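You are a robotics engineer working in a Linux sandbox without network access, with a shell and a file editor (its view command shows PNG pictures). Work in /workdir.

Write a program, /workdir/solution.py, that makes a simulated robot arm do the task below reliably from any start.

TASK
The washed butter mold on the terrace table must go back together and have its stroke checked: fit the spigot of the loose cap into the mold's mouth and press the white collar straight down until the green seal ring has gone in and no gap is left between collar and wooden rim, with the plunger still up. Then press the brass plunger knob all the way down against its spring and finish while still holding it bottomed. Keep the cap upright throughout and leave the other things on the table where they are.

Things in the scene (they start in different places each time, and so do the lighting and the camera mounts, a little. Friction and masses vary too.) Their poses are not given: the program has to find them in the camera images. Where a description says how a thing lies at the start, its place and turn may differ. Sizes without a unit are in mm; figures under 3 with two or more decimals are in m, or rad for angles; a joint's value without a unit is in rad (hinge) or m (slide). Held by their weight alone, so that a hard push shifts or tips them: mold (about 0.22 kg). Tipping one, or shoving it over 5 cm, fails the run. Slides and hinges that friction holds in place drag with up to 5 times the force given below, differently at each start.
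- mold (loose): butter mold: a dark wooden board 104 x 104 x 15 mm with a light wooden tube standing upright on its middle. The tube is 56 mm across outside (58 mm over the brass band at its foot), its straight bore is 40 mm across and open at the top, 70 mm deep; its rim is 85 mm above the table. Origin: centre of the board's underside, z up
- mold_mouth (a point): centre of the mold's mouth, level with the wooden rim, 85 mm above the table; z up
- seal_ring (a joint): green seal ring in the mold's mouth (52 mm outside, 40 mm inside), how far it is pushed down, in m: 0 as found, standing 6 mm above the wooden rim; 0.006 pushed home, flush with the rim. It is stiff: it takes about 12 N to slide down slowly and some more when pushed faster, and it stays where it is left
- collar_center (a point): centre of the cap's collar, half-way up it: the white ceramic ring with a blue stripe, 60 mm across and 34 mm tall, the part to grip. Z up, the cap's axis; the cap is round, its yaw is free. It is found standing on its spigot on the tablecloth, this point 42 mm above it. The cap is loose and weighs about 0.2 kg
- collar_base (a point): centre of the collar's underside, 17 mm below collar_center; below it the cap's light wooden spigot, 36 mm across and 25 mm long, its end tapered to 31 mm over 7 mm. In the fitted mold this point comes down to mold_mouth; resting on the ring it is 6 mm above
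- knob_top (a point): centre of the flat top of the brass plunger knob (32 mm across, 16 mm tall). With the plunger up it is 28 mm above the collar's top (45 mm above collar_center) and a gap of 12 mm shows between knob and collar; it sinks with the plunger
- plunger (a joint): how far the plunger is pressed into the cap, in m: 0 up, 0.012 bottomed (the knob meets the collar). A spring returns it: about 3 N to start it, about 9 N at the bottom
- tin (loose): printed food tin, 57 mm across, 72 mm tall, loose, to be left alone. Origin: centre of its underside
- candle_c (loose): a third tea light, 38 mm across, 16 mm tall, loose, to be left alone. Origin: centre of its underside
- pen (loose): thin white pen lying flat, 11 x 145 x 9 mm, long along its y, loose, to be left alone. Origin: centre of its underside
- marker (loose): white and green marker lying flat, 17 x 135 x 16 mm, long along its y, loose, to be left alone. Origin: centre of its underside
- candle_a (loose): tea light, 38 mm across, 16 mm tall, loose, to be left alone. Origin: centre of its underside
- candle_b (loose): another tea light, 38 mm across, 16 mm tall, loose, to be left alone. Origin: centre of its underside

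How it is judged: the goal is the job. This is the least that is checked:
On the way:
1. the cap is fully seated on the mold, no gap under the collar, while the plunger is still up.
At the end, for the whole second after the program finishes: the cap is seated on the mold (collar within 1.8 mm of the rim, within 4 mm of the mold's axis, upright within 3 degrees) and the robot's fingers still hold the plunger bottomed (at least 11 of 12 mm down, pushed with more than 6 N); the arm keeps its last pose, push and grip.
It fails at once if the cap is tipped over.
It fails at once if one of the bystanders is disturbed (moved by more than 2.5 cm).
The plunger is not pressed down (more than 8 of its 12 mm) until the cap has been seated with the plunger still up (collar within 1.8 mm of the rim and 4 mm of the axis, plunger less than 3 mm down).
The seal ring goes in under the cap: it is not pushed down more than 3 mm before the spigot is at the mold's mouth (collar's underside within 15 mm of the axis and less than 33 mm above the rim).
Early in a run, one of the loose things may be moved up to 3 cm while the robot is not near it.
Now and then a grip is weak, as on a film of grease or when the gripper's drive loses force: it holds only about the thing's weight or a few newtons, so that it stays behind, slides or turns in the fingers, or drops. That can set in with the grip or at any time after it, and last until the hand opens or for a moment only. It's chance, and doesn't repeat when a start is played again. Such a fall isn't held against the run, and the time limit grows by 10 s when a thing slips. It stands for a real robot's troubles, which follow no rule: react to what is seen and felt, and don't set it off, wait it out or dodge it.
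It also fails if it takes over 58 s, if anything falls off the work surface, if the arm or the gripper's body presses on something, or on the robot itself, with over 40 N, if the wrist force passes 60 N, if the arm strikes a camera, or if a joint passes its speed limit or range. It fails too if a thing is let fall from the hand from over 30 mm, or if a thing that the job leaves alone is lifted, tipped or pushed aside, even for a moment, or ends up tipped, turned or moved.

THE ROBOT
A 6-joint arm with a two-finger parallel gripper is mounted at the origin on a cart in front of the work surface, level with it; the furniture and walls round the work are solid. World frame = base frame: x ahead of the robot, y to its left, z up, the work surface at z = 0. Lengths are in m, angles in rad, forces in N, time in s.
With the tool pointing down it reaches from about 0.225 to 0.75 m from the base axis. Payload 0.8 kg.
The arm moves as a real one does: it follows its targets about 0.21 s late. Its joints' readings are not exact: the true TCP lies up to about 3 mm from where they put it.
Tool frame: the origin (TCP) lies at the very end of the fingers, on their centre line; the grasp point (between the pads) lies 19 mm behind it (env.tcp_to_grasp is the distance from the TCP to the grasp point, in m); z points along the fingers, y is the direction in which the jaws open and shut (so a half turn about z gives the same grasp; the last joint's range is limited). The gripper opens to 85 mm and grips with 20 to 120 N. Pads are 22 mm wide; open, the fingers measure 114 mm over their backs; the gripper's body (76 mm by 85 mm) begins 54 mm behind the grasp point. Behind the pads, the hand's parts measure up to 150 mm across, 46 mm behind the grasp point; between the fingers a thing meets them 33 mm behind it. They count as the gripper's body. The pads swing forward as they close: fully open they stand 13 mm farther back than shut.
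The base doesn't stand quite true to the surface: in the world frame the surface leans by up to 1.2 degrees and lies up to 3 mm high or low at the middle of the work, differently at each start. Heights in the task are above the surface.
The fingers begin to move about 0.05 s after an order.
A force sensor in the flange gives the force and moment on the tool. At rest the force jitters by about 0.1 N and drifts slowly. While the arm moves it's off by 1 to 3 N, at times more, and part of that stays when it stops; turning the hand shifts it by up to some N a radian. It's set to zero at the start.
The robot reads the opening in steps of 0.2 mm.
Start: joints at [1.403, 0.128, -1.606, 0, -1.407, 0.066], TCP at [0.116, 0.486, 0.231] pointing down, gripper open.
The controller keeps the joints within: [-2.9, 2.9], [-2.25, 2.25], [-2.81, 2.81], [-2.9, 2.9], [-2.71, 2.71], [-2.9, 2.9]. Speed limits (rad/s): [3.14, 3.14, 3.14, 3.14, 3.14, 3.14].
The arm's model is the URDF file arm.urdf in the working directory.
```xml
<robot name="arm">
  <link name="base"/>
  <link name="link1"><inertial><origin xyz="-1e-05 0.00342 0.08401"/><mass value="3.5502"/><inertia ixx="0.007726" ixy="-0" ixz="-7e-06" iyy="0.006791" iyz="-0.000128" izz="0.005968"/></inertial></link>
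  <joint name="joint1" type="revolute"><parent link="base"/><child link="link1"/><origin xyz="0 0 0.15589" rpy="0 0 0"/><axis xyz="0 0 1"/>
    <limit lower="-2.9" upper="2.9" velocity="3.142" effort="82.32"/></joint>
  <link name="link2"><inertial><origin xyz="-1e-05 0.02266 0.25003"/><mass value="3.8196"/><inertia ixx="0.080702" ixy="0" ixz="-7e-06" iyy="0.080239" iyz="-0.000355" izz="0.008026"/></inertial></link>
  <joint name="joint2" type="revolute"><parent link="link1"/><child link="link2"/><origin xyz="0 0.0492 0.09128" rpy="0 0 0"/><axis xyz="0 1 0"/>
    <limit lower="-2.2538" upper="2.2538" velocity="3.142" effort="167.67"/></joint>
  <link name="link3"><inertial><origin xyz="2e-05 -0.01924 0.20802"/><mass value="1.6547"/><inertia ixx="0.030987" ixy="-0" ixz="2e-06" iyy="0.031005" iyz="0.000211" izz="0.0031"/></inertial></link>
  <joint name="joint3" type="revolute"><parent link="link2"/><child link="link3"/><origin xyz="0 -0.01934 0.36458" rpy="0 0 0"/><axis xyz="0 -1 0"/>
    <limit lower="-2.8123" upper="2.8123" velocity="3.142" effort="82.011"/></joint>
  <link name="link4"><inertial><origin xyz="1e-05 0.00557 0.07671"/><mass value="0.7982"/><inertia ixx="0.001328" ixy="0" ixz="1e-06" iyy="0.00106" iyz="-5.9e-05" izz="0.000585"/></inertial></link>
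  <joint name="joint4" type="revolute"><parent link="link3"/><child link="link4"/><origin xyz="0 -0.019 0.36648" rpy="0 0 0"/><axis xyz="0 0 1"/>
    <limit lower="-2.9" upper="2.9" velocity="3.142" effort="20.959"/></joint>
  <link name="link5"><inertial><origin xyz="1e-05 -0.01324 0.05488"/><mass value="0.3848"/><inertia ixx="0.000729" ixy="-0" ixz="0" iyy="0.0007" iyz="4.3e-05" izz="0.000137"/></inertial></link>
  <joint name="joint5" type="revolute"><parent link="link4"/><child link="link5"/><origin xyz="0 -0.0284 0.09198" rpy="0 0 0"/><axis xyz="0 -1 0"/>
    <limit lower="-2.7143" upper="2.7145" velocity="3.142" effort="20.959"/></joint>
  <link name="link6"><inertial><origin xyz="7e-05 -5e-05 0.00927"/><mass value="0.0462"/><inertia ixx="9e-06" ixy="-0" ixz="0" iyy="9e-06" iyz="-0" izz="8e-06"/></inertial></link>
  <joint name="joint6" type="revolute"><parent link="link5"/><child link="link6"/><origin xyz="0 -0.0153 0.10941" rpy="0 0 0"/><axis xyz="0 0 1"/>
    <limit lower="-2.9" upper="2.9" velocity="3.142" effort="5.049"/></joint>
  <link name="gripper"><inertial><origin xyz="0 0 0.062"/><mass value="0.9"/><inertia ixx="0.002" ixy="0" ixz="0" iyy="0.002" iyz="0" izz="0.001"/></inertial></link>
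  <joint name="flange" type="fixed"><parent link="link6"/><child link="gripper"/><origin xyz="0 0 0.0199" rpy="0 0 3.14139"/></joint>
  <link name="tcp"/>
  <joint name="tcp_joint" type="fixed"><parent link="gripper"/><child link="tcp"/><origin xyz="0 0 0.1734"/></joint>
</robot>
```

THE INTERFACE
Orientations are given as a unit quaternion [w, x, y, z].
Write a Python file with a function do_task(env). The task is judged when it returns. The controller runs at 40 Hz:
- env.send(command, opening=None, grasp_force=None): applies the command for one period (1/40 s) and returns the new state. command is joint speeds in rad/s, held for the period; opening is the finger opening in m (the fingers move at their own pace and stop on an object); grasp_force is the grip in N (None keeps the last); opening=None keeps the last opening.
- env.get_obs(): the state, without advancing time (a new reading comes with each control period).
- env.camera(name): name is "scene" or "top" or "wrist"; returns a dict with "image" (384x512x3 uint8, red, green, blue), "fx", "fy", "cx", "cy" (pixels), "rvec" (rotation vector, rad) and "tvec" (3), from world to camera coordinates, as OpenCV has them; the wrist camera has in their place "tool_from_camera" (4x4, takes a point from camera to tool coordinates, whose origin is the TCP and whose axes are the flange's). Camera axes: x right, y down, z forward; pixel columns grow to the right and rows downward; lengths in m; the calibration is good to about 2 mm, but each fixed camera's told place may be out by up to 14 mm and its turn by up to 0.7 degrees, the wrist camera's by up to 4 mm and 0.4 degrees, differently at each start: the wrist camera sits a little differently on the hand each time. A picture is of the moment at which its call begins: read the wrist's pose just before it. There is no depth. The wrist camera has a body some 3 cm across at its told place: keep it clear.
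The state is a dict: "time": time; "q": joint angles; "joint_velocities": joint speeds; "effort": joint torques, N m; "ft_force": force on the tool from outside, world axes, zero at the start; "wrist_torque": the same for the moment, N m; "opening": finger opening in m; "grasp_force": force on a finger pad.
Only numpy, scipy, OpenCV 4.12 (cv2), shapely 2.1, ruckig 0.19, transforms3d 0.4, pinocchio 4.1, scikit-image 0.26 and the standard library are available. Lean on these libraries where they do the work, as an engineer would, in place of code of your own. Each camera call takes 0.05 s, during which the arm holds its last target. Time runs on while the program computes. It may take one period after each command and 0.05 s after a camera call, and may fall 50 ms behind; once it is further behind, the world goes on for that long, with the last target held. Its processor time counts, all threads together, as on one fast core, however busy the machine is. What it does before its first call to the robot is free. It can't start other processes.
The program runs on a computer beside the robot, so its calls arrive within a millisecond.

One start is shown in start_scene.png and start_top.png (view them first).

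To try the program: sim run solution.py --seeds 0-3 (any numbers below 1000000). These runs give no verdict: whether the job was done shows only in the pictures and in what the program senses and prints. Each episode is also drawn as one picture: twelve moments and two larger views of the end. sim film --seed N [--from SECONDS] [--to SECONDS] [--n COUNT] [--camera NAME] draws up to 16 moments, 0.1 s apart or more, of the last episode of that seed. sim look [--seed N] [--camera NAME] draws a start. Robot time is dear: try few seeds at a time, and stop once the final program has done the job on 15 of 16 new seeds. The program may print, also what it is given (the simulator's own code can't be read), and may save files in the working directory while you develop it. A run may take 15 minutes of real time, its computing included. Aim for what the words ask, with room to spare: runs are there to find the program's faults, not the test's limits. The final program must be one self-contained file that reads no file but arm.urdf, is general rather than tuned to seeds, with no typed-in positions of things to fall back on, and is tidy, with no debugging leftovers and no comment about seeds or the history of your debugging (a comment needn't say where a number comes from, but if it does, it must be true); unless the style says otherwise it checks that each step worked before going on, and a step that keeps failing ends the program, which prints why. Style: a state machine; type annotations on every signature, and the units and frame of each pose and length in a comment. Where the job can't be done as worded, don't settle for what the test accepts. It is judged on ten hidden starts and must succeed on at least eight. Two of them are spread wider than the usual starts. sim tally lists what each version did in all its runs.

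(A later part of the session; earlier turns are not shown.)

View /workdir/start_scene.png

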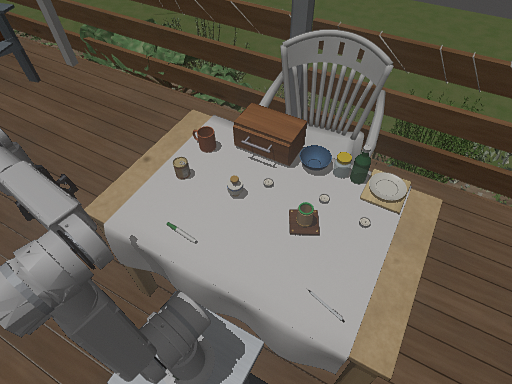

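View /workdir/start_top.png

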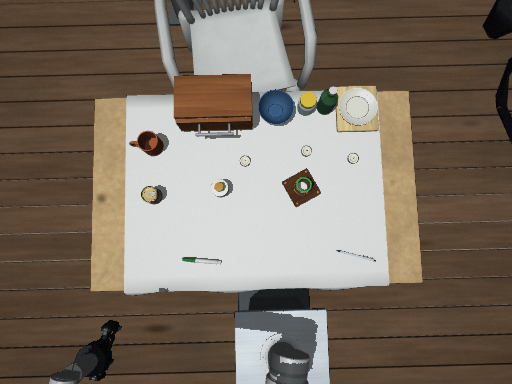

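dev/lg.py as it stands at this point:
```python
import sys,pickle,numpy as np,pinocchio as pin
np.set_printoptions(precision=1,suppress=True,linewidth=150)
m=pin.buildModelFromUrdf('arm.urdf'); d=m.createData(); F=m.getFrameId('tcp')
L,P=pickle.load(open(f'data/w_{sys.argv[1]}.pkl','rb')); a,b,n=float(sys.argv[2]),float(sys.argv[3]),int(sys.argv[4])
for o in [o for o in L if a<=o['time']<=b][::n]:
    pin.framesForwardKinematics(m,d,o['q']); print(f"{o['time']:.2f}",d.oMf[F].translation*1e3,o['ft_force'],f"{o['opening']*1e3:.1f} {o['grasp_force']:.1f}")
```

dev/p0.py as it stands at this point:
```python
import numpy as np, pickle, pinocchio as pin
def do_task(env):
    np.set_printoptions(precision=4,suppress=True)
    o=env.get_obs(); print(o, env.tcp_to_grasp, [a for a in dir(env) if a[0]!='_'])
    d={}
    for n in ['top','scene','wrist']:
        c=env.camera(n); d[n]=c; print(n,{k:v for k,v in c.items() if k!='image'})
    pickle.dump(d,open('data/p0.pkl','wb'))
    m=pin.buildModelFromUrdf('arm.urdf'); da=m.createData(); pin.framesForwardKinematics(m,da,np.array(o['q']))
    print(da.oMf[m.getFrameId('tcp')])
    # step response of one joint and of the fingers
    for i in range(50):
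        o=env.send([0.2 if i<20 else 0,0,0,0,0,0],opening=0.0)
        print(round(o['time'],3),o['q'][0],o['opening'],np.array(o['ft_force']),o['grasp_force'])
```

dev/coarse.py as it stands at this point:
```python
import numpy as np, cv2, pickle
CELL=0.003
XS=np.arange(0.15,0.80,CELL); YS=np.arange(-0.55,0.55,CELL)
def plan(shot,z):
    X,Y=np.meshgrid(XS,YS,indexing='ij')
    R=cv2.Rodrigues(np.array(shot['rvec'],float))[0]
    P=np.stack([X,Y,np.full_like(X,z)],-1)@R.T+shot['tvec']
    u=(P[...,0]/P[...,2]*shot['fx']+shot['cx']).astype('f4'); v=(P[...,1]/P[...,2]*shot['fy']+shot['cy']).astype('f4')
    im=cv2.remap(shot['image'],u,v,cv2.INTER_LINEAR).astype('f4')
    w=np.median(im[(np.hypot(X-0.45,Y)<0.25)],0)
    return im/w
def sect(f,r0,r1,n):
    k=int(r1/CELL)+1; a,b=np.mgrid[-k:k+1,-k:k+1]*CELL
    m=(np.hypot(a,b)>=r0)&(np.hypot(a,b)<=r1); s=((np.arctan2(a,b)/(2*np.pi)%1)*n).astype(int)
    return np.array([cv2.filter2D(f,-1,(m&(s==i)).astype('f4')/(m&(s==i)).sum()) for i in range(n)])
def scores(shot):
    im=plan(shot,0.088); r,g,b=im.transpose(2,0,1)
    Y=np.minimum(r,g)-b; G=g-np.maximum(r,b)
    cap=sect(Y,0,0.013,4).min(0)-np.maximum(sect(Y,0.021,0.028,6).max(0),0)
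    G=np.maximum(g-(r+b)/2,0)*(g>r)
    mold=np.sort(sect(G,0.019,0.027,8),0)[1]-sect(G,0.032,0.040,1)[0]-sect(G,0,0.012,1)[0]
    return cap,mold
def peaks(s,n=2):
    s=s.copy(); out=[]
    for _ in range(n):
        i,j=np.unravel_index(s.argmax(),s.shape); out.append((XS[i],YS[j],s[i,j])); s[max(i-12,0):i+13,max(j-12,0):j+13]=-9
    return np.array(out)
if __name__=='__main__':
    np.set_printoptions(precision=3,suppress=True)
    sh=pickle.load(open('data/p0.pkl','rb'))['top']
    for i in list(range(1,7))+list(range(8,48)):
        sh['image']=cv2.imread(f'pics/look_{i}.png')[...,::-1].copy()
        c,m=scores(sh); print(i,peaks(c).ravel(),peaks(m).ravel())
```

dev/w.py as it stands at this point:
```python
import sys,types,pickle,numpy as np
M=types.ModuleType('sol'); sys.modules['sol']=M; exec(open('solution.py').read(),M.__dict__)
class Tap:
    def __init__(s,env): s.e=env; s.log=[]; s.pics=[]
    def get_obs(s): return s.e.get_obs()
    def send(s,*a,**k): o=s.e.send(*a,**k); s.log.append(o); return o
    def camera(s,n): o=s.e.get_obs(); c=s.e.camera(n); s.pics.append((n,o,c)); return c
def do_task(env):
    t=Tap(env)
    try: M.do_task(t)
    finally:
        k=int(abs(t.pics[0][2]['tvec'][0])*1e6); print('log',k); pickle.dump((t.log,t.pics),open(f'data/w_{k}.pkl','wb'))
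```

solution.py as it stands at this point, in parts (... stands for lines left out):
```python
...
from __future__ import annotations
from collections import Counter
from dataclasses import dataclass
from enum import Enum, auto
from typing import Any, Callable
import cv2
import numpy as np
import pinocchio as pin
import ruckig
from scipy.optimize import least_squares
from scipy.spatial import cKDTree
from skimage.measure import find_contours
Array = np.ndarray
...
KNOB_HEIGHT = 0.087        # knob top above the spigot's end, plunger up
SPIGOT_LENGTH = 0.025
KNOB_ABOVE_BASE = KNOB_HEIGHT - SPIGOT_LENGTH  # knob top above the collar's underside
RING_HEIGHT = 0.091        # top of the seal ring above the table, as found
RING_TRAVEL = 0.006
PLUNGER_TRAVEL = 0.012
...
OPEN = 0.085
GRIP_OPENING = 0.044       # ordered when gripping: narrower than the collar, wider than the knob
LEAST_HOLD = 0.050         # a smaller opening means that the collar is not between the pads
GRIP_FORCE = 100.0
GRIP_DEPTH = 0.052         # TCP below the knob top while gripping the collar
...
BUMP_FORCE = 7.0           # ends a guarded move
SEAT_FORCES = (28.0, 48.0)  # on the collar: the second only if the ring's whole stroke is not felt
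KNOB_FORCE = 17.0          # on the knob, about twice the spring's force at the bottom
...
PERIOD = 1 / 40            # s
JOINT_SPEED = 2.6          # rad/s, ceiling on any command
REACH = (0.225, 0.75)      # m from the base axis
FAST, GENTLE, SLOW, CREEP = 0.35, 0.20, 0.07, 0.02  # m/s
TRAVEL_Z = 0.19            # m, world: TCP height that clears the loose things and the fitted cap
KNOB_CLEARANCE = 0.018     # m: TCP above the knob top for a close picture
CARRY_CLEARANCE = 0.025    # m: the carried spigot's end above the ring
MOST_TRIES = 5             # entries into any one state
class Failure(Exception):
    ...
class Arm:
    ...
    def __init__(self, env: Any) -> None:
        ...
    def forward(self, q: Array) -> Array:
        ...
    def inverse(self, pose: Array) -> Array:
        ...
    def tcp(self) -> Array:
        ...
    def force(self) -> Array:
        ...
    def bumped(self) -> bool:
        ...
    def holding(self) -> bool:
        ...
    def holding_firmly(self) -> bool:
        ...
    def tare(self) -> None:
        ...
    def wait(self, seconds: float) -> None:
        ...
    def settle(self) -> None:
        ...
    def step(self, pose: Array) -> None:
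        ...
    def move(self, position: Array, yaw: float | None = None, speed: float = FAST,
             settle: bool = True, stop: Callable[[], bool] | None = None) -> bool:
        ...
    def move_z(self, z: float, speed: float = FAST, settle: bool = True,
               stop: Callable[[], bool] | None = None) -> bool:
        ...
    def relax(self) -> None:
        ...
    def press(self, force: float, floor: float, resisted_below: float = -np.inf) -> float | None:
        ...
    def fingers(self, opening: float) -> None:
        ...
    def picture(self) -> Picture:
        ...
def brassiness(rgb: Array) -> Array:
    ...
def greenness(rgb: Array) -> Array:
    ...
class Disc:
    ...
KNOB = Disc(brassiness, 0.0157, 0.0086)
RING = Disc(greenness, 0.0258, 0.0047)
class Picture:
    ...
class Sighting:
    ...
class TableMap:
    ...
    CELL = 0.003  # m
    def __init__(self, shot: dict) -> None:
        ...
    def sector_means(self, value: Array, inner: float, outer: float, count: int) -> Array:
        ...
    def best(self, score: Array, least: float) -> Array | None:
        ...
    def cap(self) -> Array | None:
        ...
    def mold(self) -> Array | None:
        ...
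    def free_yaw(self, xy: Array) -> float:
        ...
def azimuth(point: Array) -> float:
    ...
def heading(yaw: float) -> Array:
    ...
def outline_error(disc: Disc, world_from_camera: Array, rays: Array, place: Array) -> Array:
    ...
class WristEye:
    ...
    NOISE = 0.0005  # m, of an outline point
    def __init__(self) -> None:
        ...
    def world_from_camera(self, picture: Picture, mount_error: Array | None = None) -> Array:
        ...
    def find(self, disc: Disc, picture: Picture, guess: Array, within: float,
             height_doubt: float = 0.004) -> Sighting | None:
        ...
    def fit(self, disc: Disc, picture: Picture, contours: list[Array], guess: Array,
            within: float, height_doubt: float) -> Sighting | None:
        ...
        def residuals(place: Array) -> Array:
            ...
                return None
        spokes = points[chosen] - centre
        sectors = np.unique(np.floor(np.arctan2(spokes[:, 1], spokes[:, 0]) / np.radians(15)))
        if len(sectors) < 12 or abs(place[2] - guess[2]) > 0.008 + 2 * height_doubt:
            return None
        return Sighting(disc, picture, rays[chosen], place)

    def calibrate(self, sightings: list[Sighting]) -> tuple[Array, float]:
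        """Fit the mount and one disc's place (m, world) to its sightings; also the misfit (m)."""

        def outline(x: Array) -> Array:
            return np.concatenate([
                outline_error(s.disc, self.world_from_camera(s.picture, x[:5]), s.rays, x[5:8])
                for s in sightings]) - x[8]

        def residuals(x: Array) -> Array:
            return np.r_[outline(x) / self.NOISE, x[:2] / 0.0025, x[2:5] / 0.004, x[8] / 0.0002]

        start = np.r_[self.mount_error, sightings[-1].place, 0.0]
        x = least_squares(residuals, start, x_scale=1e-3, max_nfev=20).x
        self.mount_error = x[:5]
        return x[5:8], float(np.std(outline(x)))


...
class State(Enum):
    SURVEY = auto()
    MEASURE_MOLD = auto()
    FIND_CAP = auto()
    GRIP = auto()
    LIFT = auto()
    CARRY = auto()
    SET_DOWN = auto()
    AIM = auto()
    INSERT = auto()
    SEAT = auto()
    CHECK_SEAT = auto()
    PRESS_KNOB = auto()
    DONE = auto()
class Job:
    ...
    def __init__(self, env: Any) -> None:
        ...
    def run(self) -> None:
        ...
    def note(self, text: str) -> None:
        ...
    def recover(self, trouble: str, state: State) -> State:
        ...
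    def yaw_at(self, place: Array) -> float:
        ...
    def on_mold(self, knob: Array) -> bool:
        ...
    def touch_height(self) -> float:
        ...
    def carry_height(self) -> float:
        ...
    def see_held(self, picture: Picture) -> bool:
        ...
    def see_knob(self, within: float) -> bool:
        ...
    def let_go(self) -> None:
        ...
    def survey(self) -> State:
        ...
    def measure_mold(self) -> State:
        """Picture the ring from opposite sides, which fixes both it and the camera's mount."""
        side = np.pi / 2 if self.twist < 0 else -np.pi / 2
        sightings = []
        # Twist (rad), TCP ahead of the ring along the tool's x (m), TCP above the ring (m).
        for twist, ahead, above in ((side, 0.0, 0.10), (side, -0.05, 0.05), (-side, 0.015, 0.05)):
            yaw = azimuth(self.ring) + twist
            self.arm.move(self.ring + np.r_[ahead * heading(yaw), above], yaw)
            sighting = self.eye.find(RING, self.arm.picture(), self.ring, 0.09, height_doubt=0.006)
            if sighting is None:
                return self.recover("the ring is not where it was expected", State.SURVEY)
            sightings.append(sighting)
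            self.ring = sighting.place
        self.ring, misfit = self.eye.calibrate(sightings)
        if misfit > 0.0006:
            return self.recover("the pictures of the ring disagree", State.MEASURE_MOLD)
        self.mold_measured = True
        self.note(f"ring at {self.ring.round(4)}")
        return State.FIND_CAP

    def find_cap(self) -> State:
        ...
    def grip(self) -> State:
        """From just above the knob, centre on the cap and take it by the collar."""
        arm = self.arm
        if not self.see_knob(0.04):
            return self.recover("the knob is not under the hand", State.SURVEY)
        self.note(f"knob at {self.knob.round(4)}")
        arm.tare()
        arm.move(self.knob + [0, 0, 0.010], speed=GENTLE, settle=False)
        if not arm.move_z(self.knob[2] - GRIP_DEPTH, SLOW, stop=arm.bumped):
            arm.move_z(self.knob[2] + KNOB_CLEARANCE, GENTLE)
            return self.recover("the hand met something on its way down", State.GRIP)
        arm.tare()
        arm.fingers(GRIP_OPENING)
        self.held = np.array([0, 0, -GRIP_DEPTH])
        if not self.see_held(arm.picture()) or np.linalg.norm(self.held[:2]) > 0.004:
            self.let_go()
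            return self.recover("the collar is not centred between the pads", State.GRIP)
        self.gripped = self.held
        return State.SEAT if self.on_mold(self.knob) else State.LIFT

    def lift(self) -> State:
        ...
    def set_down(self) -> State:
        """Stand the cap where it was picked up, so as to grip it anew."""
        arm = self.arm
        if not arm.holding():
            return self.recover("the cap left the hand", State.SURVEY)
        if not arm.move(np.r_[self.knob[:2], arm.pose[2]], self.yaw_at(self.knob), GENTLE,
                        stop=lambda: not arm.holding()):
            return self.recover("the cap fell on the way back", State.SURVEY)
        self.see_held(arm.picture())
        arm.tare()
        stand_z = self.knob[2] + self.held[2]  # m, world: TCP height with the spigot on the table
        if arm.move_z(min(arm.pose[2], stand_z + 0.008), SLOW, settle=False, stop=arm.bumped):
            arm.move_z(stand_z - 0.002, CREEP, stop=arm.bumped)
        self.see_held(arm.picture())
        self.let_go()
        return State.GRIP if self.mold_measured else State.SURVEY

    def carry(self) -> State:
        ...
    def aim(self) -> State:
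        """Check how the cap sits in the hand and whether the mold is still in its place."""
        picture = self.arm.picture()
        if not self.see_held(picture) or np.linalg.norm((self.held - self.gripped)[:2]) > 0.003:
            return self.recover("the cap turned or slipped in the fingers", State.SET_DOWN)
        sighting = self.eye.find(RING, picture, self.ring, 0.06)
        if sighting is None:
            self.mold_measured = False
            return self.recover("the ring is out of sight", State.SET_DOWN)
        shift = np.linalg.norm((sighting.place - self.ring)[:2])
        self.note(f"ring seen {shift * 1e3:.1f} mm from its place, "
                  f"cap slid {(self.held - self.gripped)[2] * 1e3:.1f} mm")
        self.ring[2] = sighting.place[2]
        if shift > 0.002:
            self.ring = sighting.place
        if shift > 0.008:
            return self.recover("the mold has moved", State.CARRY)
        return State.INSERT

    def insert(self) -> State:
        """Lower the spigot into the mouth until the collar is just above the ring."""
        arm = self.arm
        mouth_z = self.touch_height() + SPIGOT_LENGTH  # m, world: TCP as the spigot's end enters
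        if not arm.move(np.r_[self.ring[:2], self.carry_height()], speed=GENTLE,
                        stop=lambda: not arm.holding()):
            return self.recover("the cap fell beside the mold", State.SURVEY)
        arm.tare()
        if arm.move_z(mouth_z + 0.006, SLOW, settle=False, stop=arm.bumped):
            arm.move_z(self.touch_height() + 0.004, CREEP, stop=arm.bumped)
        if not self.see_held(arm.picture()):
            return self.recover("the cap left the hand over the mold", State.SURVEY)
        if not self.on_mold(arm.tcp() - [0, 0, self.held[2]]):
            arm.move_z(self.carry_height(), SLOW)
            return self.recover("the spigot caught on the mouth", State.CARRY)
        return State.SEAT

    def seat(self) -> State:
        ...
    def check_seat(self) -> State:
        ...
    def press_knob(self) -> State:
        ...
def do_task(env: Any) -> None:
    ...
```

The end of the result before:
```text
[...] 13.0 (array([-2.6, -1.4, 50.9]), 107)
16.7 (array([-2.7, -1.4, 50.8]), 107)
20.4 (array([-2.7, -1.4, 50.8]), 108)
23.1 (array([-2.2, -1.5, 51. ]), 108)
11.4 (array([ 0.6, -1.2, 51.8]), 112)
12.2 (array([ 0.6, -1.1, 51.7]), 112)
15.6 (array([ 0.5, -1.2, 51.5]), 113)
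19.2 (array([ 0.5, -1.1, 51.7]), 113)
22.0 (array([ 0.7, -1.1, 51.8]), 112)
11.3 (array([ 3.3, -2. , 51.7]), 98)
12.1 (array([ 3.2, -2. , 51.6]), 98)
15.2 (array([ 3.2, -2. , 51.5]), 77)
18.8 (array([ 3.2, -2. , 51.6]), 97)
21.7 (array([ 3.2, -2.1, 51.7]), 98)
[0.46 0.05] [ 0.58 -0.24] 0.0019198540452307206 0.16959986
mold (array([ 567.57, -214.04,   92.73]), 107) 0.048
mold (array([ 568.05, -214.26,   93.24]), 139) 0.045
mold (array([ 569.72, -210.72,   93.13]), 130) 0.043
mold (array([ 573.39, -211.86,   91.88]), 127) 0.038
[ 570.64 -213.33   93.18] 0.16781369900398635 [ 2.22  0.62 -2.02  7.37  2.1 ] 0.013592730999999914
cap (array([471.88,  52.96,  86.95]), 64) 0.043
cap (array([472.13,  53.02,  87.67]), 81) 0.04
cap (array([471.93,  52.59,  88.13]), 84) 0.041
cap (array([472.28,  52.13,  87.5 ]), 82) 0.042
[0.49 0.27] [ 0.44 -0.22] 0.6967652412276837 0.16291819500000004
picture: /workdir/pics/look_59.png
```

```bash
cd /workdir; cat > dev/t2.py <<'E'
import sys,pickle; sys.path.insert(0,'.')
from solution import *
np.set_printoptions(precision=3,suppress=True,linewidth=150)
D=pickle.load(open('data/p0.pkl','rb'))
def tm(c,i): s=dict(D[c]); s['image']=cv2.imread(f'pics/look_{i}.png')[...,::-1].copy(); return TableMap(s)
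out=[]
for i in range(8,48):
    t=tm('top',i); c,m=t.cap(),t.mold(); y=t.free_yaw(c); im=np.clip(t.rgb[...,::-1]*200,0,255).astype('u1').copy()
    px=lambda p:tuple(int(v) for v in ((p-t.origin)/t.CELL)[::-1])
    cv2.line(im,px(c-.06*heading(y+1.57)),px(c+.06*heading(y+1.57)),(0,0,255),2); cv2.circle(im,px(c+.075*heading(y)),4,(255,0,0),-1); cv2.circle(im,px(m),4,(255,0,255),-1); out.append(im[::-1,::-1][20:190,70:320])
    if i<20: s=tm('scene',i+40); print(c,s.cap(),m,s.mold())
cv2.imwrite('m.png',np.vstack([np.hstack(out[r*8:r*8+8]) for r in range(5)]))
E
python dev/t2.py
cat > dev/inj.py <<'E'
exec(open('dev/w.py').read().split('def do_task')[0])
MODE=open('dev/mode').read().strip()
def do_task(env):
    t=Tap(env); job=M.Job(t); send=t.send; st={'n':0}
    def loosen(width,n=None):
        def s(c,opening=None,grasp_force=None):
            st['n']+=1
            if opening is not None or (n and st['n']>n): t.send=send; return send(c,opening=opening or M.GRIP_OPENING,grasp_force=100)
            return send(c,opening=width) if st['n']>st.get('d',0) else send(c)
        t.send=s
    def once(name,f):
        g=getattr(job,name)
        def h(): setattr(job,name,g); f(); return g()
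        setattr(job,name,h)
    if MODE=='seat': once('seat',lambda:loosen(0.0625))
    if MODE=='lift': once('lift',lambda:loosen(0.0625))
    if MODE=='drop': st['d']=25; once('carry',lambda:loosen(0.063,45))
    if MODE=='fallin': st['d']=75; once('insert',lambda:loosen(0.063,95))
    if MODE=='miss':
        def a(): job.ring[0]+=0.028
        def b(): job.ring[1]+=0.009
        once('carry',a); once('insert',b)
    try: job.run()
    except M.Failure as f: print('Stopped',f)
    finally:
        k=int(abs(t.pics[0][2]['tvec'][0])*1e6); print('log',k); pickle.dump((t.log,t.pics),open(f'data/w_{k}.pkl','wb'))
E
i=6; for m in seat drop miss fallin; do echo $m > dev/mode; echo == $m; sim run dev/inj.py --seeds $i; i=$((i+1)); done
```

View /workdir/m.png

```text
[0.418 0.15 ] [0.454 0.141] [ 0.574 -0.198] [ 0.607 -0.219]
[0.454 0.108] [0.52  0.096] [ 0.379 -0.195] [ 0.451 -0.201]
[ 0.481 -0.123] [ 0.541 -0.129] [0.406 0.228] [0.46  0.234]
[ 0.553 -0.135] [ 0.589 -0.111] [0.571 0.261] [0.616 0.297]
[ 0.52 -0.18] [ 0.556 -0.183] [0.574 0.243] [0.604 0.24 ]
[0.499 0.12 ] [0.535 0.135] [ 0.421 -0.108] [ 0.466 -0.09 ]
[ 0.613 -0.147] [ 0.655 -0.141] [0.415 0.171] [0.463 0.186]
[0.49 0.27] [0.514 0.273] [ 0.439 -0.228] [ 0.469 -0.222]
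[ 0.406 -0.093] [ 0.436 -0.099] [0.439 0.105] [0.469 0.099]
[ 0.487 -0.219] [ 0.511 -0.234] [0.388 0.261] [0.436 0.255]
[ 0.406 -0.081] [ 0.442 -0.09 ] [0.469 0.18 ] [0.499 0.174]
[0.433 0.345] [0.493 0.324] [ 0.517 -0.162] [ 0.58  -0.186]
== seat
seed 6: ran (43.94 s, 0.07 s of it while the program computed)
  peaks (forces smoothed over 0.04 s; joint_speed as a share of its limit): {'wrist_N': 9.07, 'joint_speed': 0.63}
  printed:
      6.5 s  ring at [ 0.6198 -0.2231  0.0961]
      9.7 s  knob at [0.559  0.1808 0.0906]
     16.3 s  ring seen 0.5 mm from its place, cap slid 0.0 mm
     23.1 s  the fingers slid down the collar -> GRIP
     23.1 s  knob at [ 0.6198 -0.2229  0.1542]
     28.0 s  the fingers slid down the collar -> GRIP
     28.0 s  knob at [ 0.6197 -0.223   0.1536]
     32.9 s  the fingers slid down the collar -> GRIP
     32.9 s  knob at [ 0.6196 -0.2231  0.153 ]
     37.7 s  the fingers slid down the collar -> GRIP
     37.7 s  knob at [ 0.6194 -0.2233  0.1523]
     42.6 s  the fingers slid down the collar -> GRIP
    Stopped GRIP was tried 5 times; last: the fingers slid down the collar
    log 47987
seed 6 drawn, picture: /workdir/pics/film_11_6.png
1 run
== drop
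seed 7: stopped at 58.00 s: out of time (58.0 s, 0.17 s of it while the program computed)
  peaks (forces smoothed over 0.04 s; joint_speed as a share of its limit): {'wrist_N': 26.54, 'joint_speed': 0.63}
  printed:
      5.8 s  the pictures of the ring disagree -> MEASURE_MOLD
      8.3 s  the ring is not where it was expected -> SURVEY
     16.8 s  the ring is not where it was expected -> SURVEY
     25.6 s  ring at [0.5742 0.1262 0.0965]
     28.9 s  knob at [ 0.45   -0.1862  0.0831]
     34.9 s  the cap fell while being carried -> SURVEY
     42.0 s  knob at [ 0.4713 -0.087   0.0848]
     47.8 s  ring seen 0.5 mm from its place, cap slid -0.2 mm
     53.9 s  ring pushed 6.2 mm, stopped under 28 N
     55.8 s  gap under the collar looks like -0.1 mm
    log 55920
seed 7 drawn, picture: /workdir/pics/film_12_7.png
1 run
== miss
seed 8: ran (17.3 s, 0.07 s of it while the program computed)
  peaks (forces smoothed over 0.04 s; joint_speed as a share of its limit): {'wrist_N': 8.31, 'joint_speed': 0.63}
  printed:
      6.2 s  ring at [ 0.4985 -0.1192  0.0939]
      9.0 s  knob at [0.5788 0.1692 0.0862]
     15.1 s  ring seen 28.6 mm from its place, cap slid -0.0 mm
     15.1 s  the mold has moved -> CARRY
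     15.6 s  ring seen 28.0 mm from its place, cap slid -0.0 mm
     15.6 s  the mold has moved -> CARRY
     15.7 s  ring seen 28.0 mm from its place, cap slid -0.0 mm
     15.7 s  the mold has moved -> CARRY
     15.8 s  ring seen 28.0 mm from its place, cap slid -0.0 mm
     15.8 s  the mold has moved -> CARRY
     15.9 s  ring seen 28.0 mm from its place, cap slid -0.0 mm
     15.9 s  the mold has moved -> CARRY
    Stopped CARRY was tried 5 times; last: the mold has moved
    log 75642
seed 8 drawn, picture: /workdir/pics/film_13_8.png
1 run
== fallin
seed 9: ran (46.81 s, 0.11 s of it while the program computed)
  peaks (forces smoothed over 0.04 s; joint_speed as a share of its limit): {'wrist_N': 47.91, 'joint_speed': 0.63}
  printed:
      5.9 s  ring at [0.6127 0.1219 0.0926]
      9.1 s  knob at [ 0.549  -0.175   0.0853]
     15.2 s  ring seen 0.6 mm from its place, cap slid 0.3 mm
     18.1 s  the cap left the hand over the mold -> SURVEY
     25.0 s  knob at [0.6131 0.1208 0.1473]
     31.7 s  the fingers slid down the collar -> GRIP
     31.7 s  knob at [0.612  0.1211 0.1465]
     35.9 s  ring pushed 3.0 mm, stopped under 26 N
     38.1 s  ring pushed 3.0 mm, stopped under 47 N
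     40.2 s  gap under the collar looks like -2.0 mm
     45.5 s  plunger bottomed after 12.2 mm, held with 19 N
    log 91259
seed 9 drawn, picture: /workdir/pics/film_14_9.png
1 run
```

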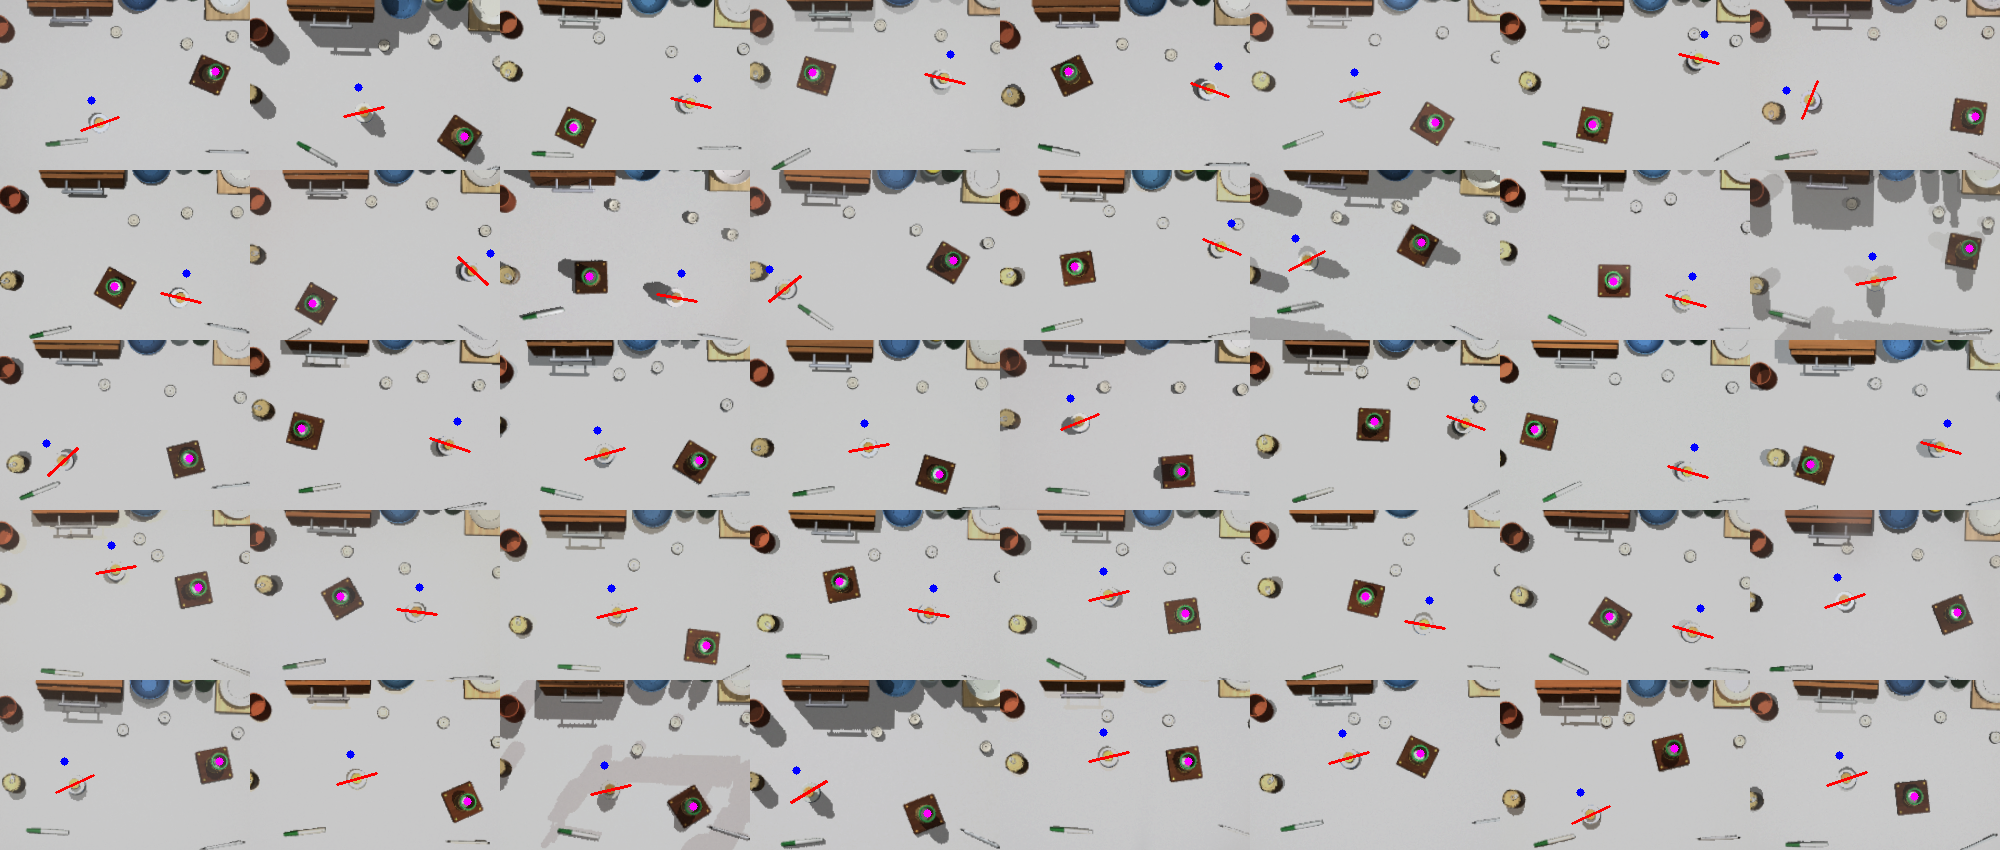

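```bash
cd /workdir; cat > dev/wp.py <<'E'
import sys,pickle; sys.path.insert(0,'.')
from solution import *
L,P=pickle.load(open(f'data/w_{sys.argv[1]}.pkl','rb')); out=[]
P=[p for p in P if p[0]=='wrist']
for i in map(int,sys.argv[3:]):
    n,o,c=P[i]; D={'r':RING,'k':KNOB}[sys.argv[2]]
    rgb=cv2.GaussianBlur(c['image'].astype('f4'),(0,0),.6); F=D.colour(rgb)/(rgb.sum(2)+12)
    out.append(np.vstack([c['image'][...,::-1],cv2.applyColorMap(np.clip(F*500,0,255).astype('u1'),cv2.COLORMAP_JET)]))
cv2.imwrite('m.png',np.hstack(out))
E
python dev/wp.py 55920 r 0 1 2 3; python dev/lg.py 91259 27 38.2 8
```

View /workdir/m.png

```text
27.01 [613.2 120.8  96.1] [-4.5 -3.3 -0.2] 85.0 0.0
27.21 [613.2 120.8  95.8] [-4.5 -3.2 -0.1] 69.4 0.0
27.46 [613.4 120.8  96.1] [-5.1 -3.4  5.3] 56.9 105.0
27.66 [613.5 120.8  95.9] [-4.5 -3.5  3.3] 57.6 72.0
27.86 [613.9 120.9  95.5] [-5.4 -3.4  6.7] 57.8 69.5
28.06 [614.2 121.   94.6] [-5.8 -3.4  7.4] 57.8 69.6
28.26 [614.4 121.1  93.3] [-4.6 -3.6  7.7] 57.8 69.6
28.46 [614.6 121.1  92. ] [-4.6 -3.3  8.7] 57.8 69.6
28.66 [614.6 121.1  90.6] [-4.1 -2.8  7.7] 58.1 69.6
28.86 [614.6 121.1  89.2] [-4.3 -3.4  7.8] 58.1 69.6
29.06 [614.7 121.1  87.8] [-3.9 -3.2  7.2] 58.1 69.6
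29.26 [614.7 121.1  86.4] [-4.  -3.4  7.9] 58.1 69.6
29.46 [614.7 121.1  85. ] [-3.7 -3.5  7.7] 58.1 69.6
29.66 [614.7 121.1  83.6] [-3.6 -4.2  8.4] 58.3 69.6
29.91 [614.7 121.1  82.1] [-3.9 -3.4  7.8] 58.3 69.6
30.11 [614.4 121.1  82.1] [-3.2 -3.2  1.4] 58.3 69.1
30.31 [614.1 121.   82.1] [-3.6 -3.4 -0.8] 58.3 68.9
30.51 [614.3 121.2  82.6] [-4.1 -3.1 -0.2] 81.1 0.0
30.71 [614.5 121.2  82.8] [-3.8 -3.5  0. ] 85.0 0.0
30.91 [614.2 121.1  85.2] [-3.6 -3.5 -0.8] 85.0 0.0
31.11 [614.5 121.2 107.8] [-3.3 -3.8 -0.4] 85.0 0.0
31.31 [615.4 121.3 143.5] [-4.5 -2.9 -1.4] 85.0 0.0
31.51 [615.3 121.3 162.8] [-4.7 -3.7 -0.2] 85.0 0.0
31.71 [614.6 121.1 165.3] [-4.4 -3.5 -1.1] 85.0 0.0
31.96 [614.6 121.1 166.2] [-3.9 -3.6 -1.2] 85.0 0.0
32.16 [614.6 121.1 165.1] [-4.1 -2.8 -1.1] 85.0 0.0
32.36 [612.4 120.5 158.2] [-3.9 -3.3 -1.3] 85.0 0.0
32.56 [612.5 120.5 155.7] [-4.4 -3.1  0.3] 85.0 0.0
32.76 [612.4 120.8 145.8] [-3.  -4.1 -1. ] 85.0 0.0
32.96 [612.1 121.  131.7] [-4.2 -4.1  0.4] 85.0 0.0
33.16 [612.1 121.  117.8] [-3.8 -4.9 -0.3] 85.0 0.0
33.36 [612.1 121.  104.3] [-3.9 -3.8 -0.7] 85.0 0.0
33.56 [612.  121.   96.5] [-3.5 -3.7 -0.4] 85.0 0.0
33.76 [612.2 121.   95.2] [-3.8 -3.   0.5] 85.0 0.0
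33.96 [612.2 121.   94.9] [-4.  -3.6 -0. ] 69.4 0.0
34.21 [612.4 121.   95.2] [-4.7 -3.6  4.3] 56.9 106.4
34.41 [612.4 121.   95.2] [-5.2 -3.7  6.1] 56.9 106.4
34.61 [612.8 121.1  95.1] [-5.9 -3.8  9.4] 56.9 106.7
34.81 [612.8 121.1  93.9] [-5.8 -4.1  9.3] 56.9 106.7
35.01 [612.8 121.1  92.5] [-5.  -4.   8.9] 56.9 106.8
35.21 [613.  121.1  92.2] [-7.8 -4.1 14.8] 56.9 107.6
35.41 [613.1 121.1  92.2] [-10.   -4.4  21.2] 56.9 108.4
35.61 [613.2 121.1  92.1] [-11.6  -4.7  26.2] 56.9 108.8
35.81 [613.2 121.1  92.1] [-10.7  -4.6  26.7] 56.9 108.9
36.06 [613.2 121.2  92.1] [-9.2 -4.3 27.2] 56.9 109.0
36.26 [613.2 121.1  92.1] [-10.2  -4.6  30.9] 56.9 109.6
36.46 [613.2 121.2  92.1] [-11.6  -4.9  35.9] 56.9 110.2
36.66 [613.3 121.2  92. ] [-12.2  -4.7  40.1] 56.9 110.6
36.86 [613.3 121.2  92. ] [-11.9  -5.   42.4] 56.9 110.9
37.06 [613.3 121.2  92. ] [-10.8  -4.6  43.9] 56.9 111.1
37.26 [613.3 121.2  92. ] [-9.7 -4.5 44.7] 56.9 111.1
37.46 [613.3 121.2  92. ] [-8.7 -4.4 44.9] 56.9 111.2
37.66 [613.3 121.2  92. ] [-7.7 -4.3 45.4] 56.9 111.2
37.86 [613.3 121.2  92. ] [-7.  -4.1 46. ] 56.9 111.3
38.06 [613.3 121.2  91.9] [-7.  -4.4 47. ] 56.9 111.4
```

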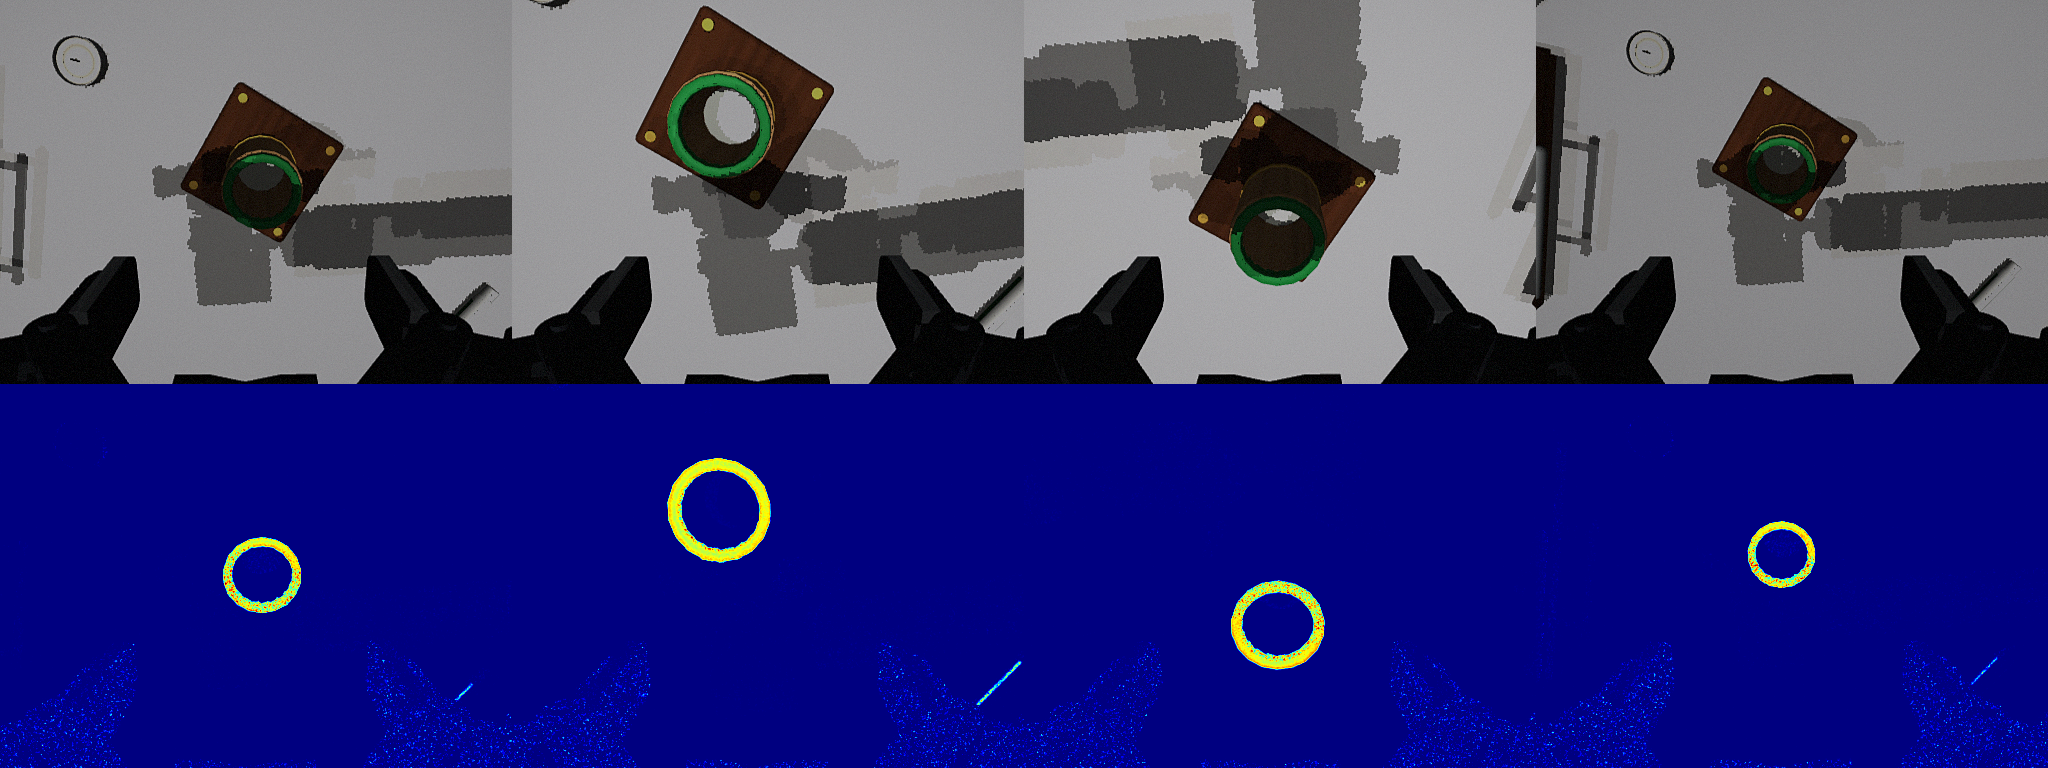

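```bash
cd /workdir; cat > dev/t3.py <<'E'
import sys,pickle; sys.path.insert(0,'.')
import solution
from solution import *
np.set_printoptions(precision=1,suppress=True,linewidth=150)
L,P=pickle.load(open(f'data/w_55920.pkl','rb'))
class E:
    def get_obs(s): return L[0]
arm=Arm(E()); g=np.r_[TableMap(P[0][2]).mold(),.091]; eye=WristEye(); print(g*1e3)
ls=solution.least_squares
def spy(f,x,**k): r=ls(f,x,**k); print('   ',x*1e3,r.x*1e3,r.nfev,len(r.fun),np.abs(r.fun).mean()); return r
solution.least_squares=spy
for n,o,c in P[1:4]:
    s=eye.find(RING,Picture(c,arm.forward(o['q'])),g,.09,.006); print(arm.forward(o['q'])[:3,3]*1e3,s and (s.place*1e3,len(s.rays)))
    if s: g=s.place
E
python dev/t3.py
```

```text
[556. 117.  91.]
    [550.5 119.6  91. ] [551.3 119.3  92.4] 9 104 0.2902264582952796
    [551.3 119.3  92.4] [551.3 119.3  92.4] 2 104 0.2902264582952796
    [551.3 119.3  92.4] [551.3 119.3  92.4] 2 104 0.2902264582952796
[555.5 117.9 191.6] (array([551.3, 119.3,  92.4]), 103)
    [575.3 127.7  92.4] [574.6 126.7  94.3] 9 142 0.2628159857616369
    [574.6 126.7  94.3] [574.6 126.7  94.3] 2 142 0.2628159857616369
    [574.6 126.7  94.3] [574.6 126.7  94.3] 2 142 0.2628159857616369
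[541.2 167.6 143.5] (array([574.6, 126.7,  94.3]), 141)
    [574.  124.9  94.3] [574.1 125.   94.1] 5 124 0.23820617181177745
    [574.1 125.   94.1] [574.1 125.   94.1] 2 124 0.23820617181177745
    [574.1 125.   94.1] [574.1 125.   94.1] 2 124 0.23820617181177745
[571.3 141.5 144.4] (array([574.1, 125. ,  94.1]), 123)
```

```bash
cd /workdir; python - <<'E'
exec(open('dev/ed.py').read())
rep('''    def calibrate(self, sightings: list[Sighting]) -> tuple[Array, float]:
        """Fit the mount and one disc's place (m, world) to its sightings; also the misfit (m)."""
''','''    def calibrate(self, sightings: list[Sighting]) -> Array | None:
        """Fit the mount to one disc's sightings; its place (m, world), or None if they disagree."""
''')
rep('''        self.mount_error = x[:5]
        return x[5:8], float(np.std(outline(x)))
''','''        if np.std(outline(x)) > self.NOISE or np.linalg.norm(x[:2]) > 0.008:
            return None
        self.mount_error = x[:5]
        return x[5:8]
''')
rep('''        for twist, ahead, above in ((side, 0.0, 0.10), (side, -0.05, 0.05), (-side, 0.015, 0.05)):
''','''        for twist, ahead, above in ((side, 0.0, 0.09), (side, -0.04, 0.03), (-side, 0.01, 0.03)):
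''')
rep('''            sightings.append(sighting)
            self.ring = sighting.place
        self.ring, misfit = self.eye.calibrate(sightings)
        if misfit > 0.0006:
            return self.recover("the pictures of the ring disagree", State.MEASURE_MOLD)
        self.mold_measured = True
''','''            shift = np.linalg.norm((sighting.place - self.ring)[:2])
            self.ring = sighting.place
            sightings.append(sighting)
            if len(sightings) == 2 and shift > 0.004:
                return self.recover("the mold moved between pictures", State.MEASURE_MOLD)
        ring = self.eye.calibrate(sightings)
        if ring is None:
            return self.recover("the pictures of the ring disagree", State.MEASURE_MOLD)
        self.ring, self.mold_measured = ring, True
''')
rep('''        if not self.see_held(arm.picture()) or np.linalg.norm(self.held[:2]) > 0.004:
            self.let_go()
            return self.recover("the collar is not centred between the pads", State.GRIP)
''','''        if not self.see_held(arm.picture()) or np.any(np.abs(self.held[:2]) > [0.004, 0.008]):
            self.let_go()
            return self.recover("the collar is not centred between the pads", State.GRIP)
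        # The jaws centre the cap, so a seeming offset across them is the camera's.
        self.eye.mount_error[1] -= self.held[1]
        self.held[1] = 0.0
''')
rep('''        if not self.see_held(arm.picture()):
            return self.recover("the cap left the hand over the mold", State.SURVEY)
        if not self.on_mold(arm.tcp() - [0, 0, self.held[2]]):
            arm.move_z(self.carry_height(), SLOW)
            return self.recover("the spigot caught on the mouth", State.CARRY)
''','''        if not arm.holding():
            return self.recover("the cap left the hand over the mold", State.SURVEY)
        if not (self.see_held(arm.picture()) and self.on_mold(arm.tcp() - [0, 0, self.held[2]])):
            arm.move_z(self.carry_height(), SLOW)
            return self.recover("the spigot did not go into the mouth", State.CARRY)
''')
rep('''        arm.tare()
        arm.fingers(GRIP_OPENING)''','''        arm.tare()
        arm.fingers(GRIP_OPENING)''')
save()
E
sed -i 's/def h(): setattr(job,name,g); f(); return g()/def h(done=[]):\n            if not done: done.append(1); f()\n            return g()/' dev/inj.py
i=6; for m in lift drop miss; do echo $m > dev/mode; echo == $m; sim run dev/inj.py --seeds $i; i=$((i+1)); done
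```

```text
== lift
seed 6: ran (37.59 s, 0.07 s of it while the program computed)
  peaks (forces smoothed over 0.04 s; joint_speed as a share of its limit): {'wrist_N': 25.49, 'joint_speed': 0.63}
  printed:
      6.5 s  ring at [ 0.6199 -0.2231  0.0957]
      9.7 s  knob at [0.5589 0.1809 0.0903]
     12.8 s  the cap slipped on lifting -> SET_DOWN
     15.4 s  knob at [0.5595 0.1803 0.0904]
     22.0 s  ring seen 0.6 mm from its place, cap slid 0.1 mm
     28.4 s  ring pushed 6.1 mm, stopped under 27 N
     30.4 s  gap under the collar looks like -1.1 mm
     36.3 s  plunger bottomed after 12.2 mm, held with 17 N
    log 47987
seed 6 drawn, picture: /workdir/pics/film_15_6.png
1 run
== drop
seed 7: ran (44.64 s, 0.07 s of it while the program computed)
  peaks (forces smoothed over 0.04 s; joint_speed as a share of its limit): {'wrist_N': 25.91, 'joint_speed': 0.63}
  printed:
      3.3 s  the mold moved between pictures -> MEASURE_MOLD
      7.7 s  ring at [0.5742 0.1263 0.097 ]
     10.9 s  knob at [ 0.4495 -0.1859  0.0829]
     17.0 s  the cap fell while being carried -> SURVEY
     24.0 s  knob at [ 0.4712 -0.0863  0.0846]
     29.8 s  ring seen 1.1 mm from its place, cap slid -0.1 mm
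     36.0 s  ring pushed 6.2 mm, stopped under 28 N
     37.9 s  gap under the collar looks like -0.4 mm
     43.3 s  plunger bottomed after 12.2 mm, held with 18 N
    log 55920
seed 7 drawn, picture: /workdir/pics/film_16_7.png
1 run
== miss
seed 8: ran (36.21 s, 0.06 s of it while the program computed)
  peaks (forces smoothed over 0.04 s; joint_speed as a share of its limit): {'wrist_N': 28.22, 'joint_speed': 0.63}
  printed:
      6.2 s  ring at [ 0.4986 -0.1192  0.0938]
      9.0 s  knob at [0.5787 0.1691 0.0861]
     15.1 s  ring seen 28.8 mm from its place, cap slid -0.0 mm
     15.1 s  the mold has moved -> CARRY
     16.0 s  ring seen 0.2 mm from its place, cap slid -0.1 mm
     19.7 s  the spigot did not go into the mouth -> CARRY
     20.7 s  ring seen 9.3 mm from its place, cap slid -0.0 mm
     20.7 s  the mold has moved -> CARRY
     21.4 s  ring seen 0.1 mm from its place, cap slid -0.0 mm
     27.5 s  ring pushed 6.0 mm, stopped under 30 N
     29.3 s  gap under the collar looks like -0.0 mm
     34.9 s  plunger bottomed after 12.1 mm, held with 19 N
    log 75642
seed 8 drawn, picture: /workdir/pics/film_17_8.png
1 run
```

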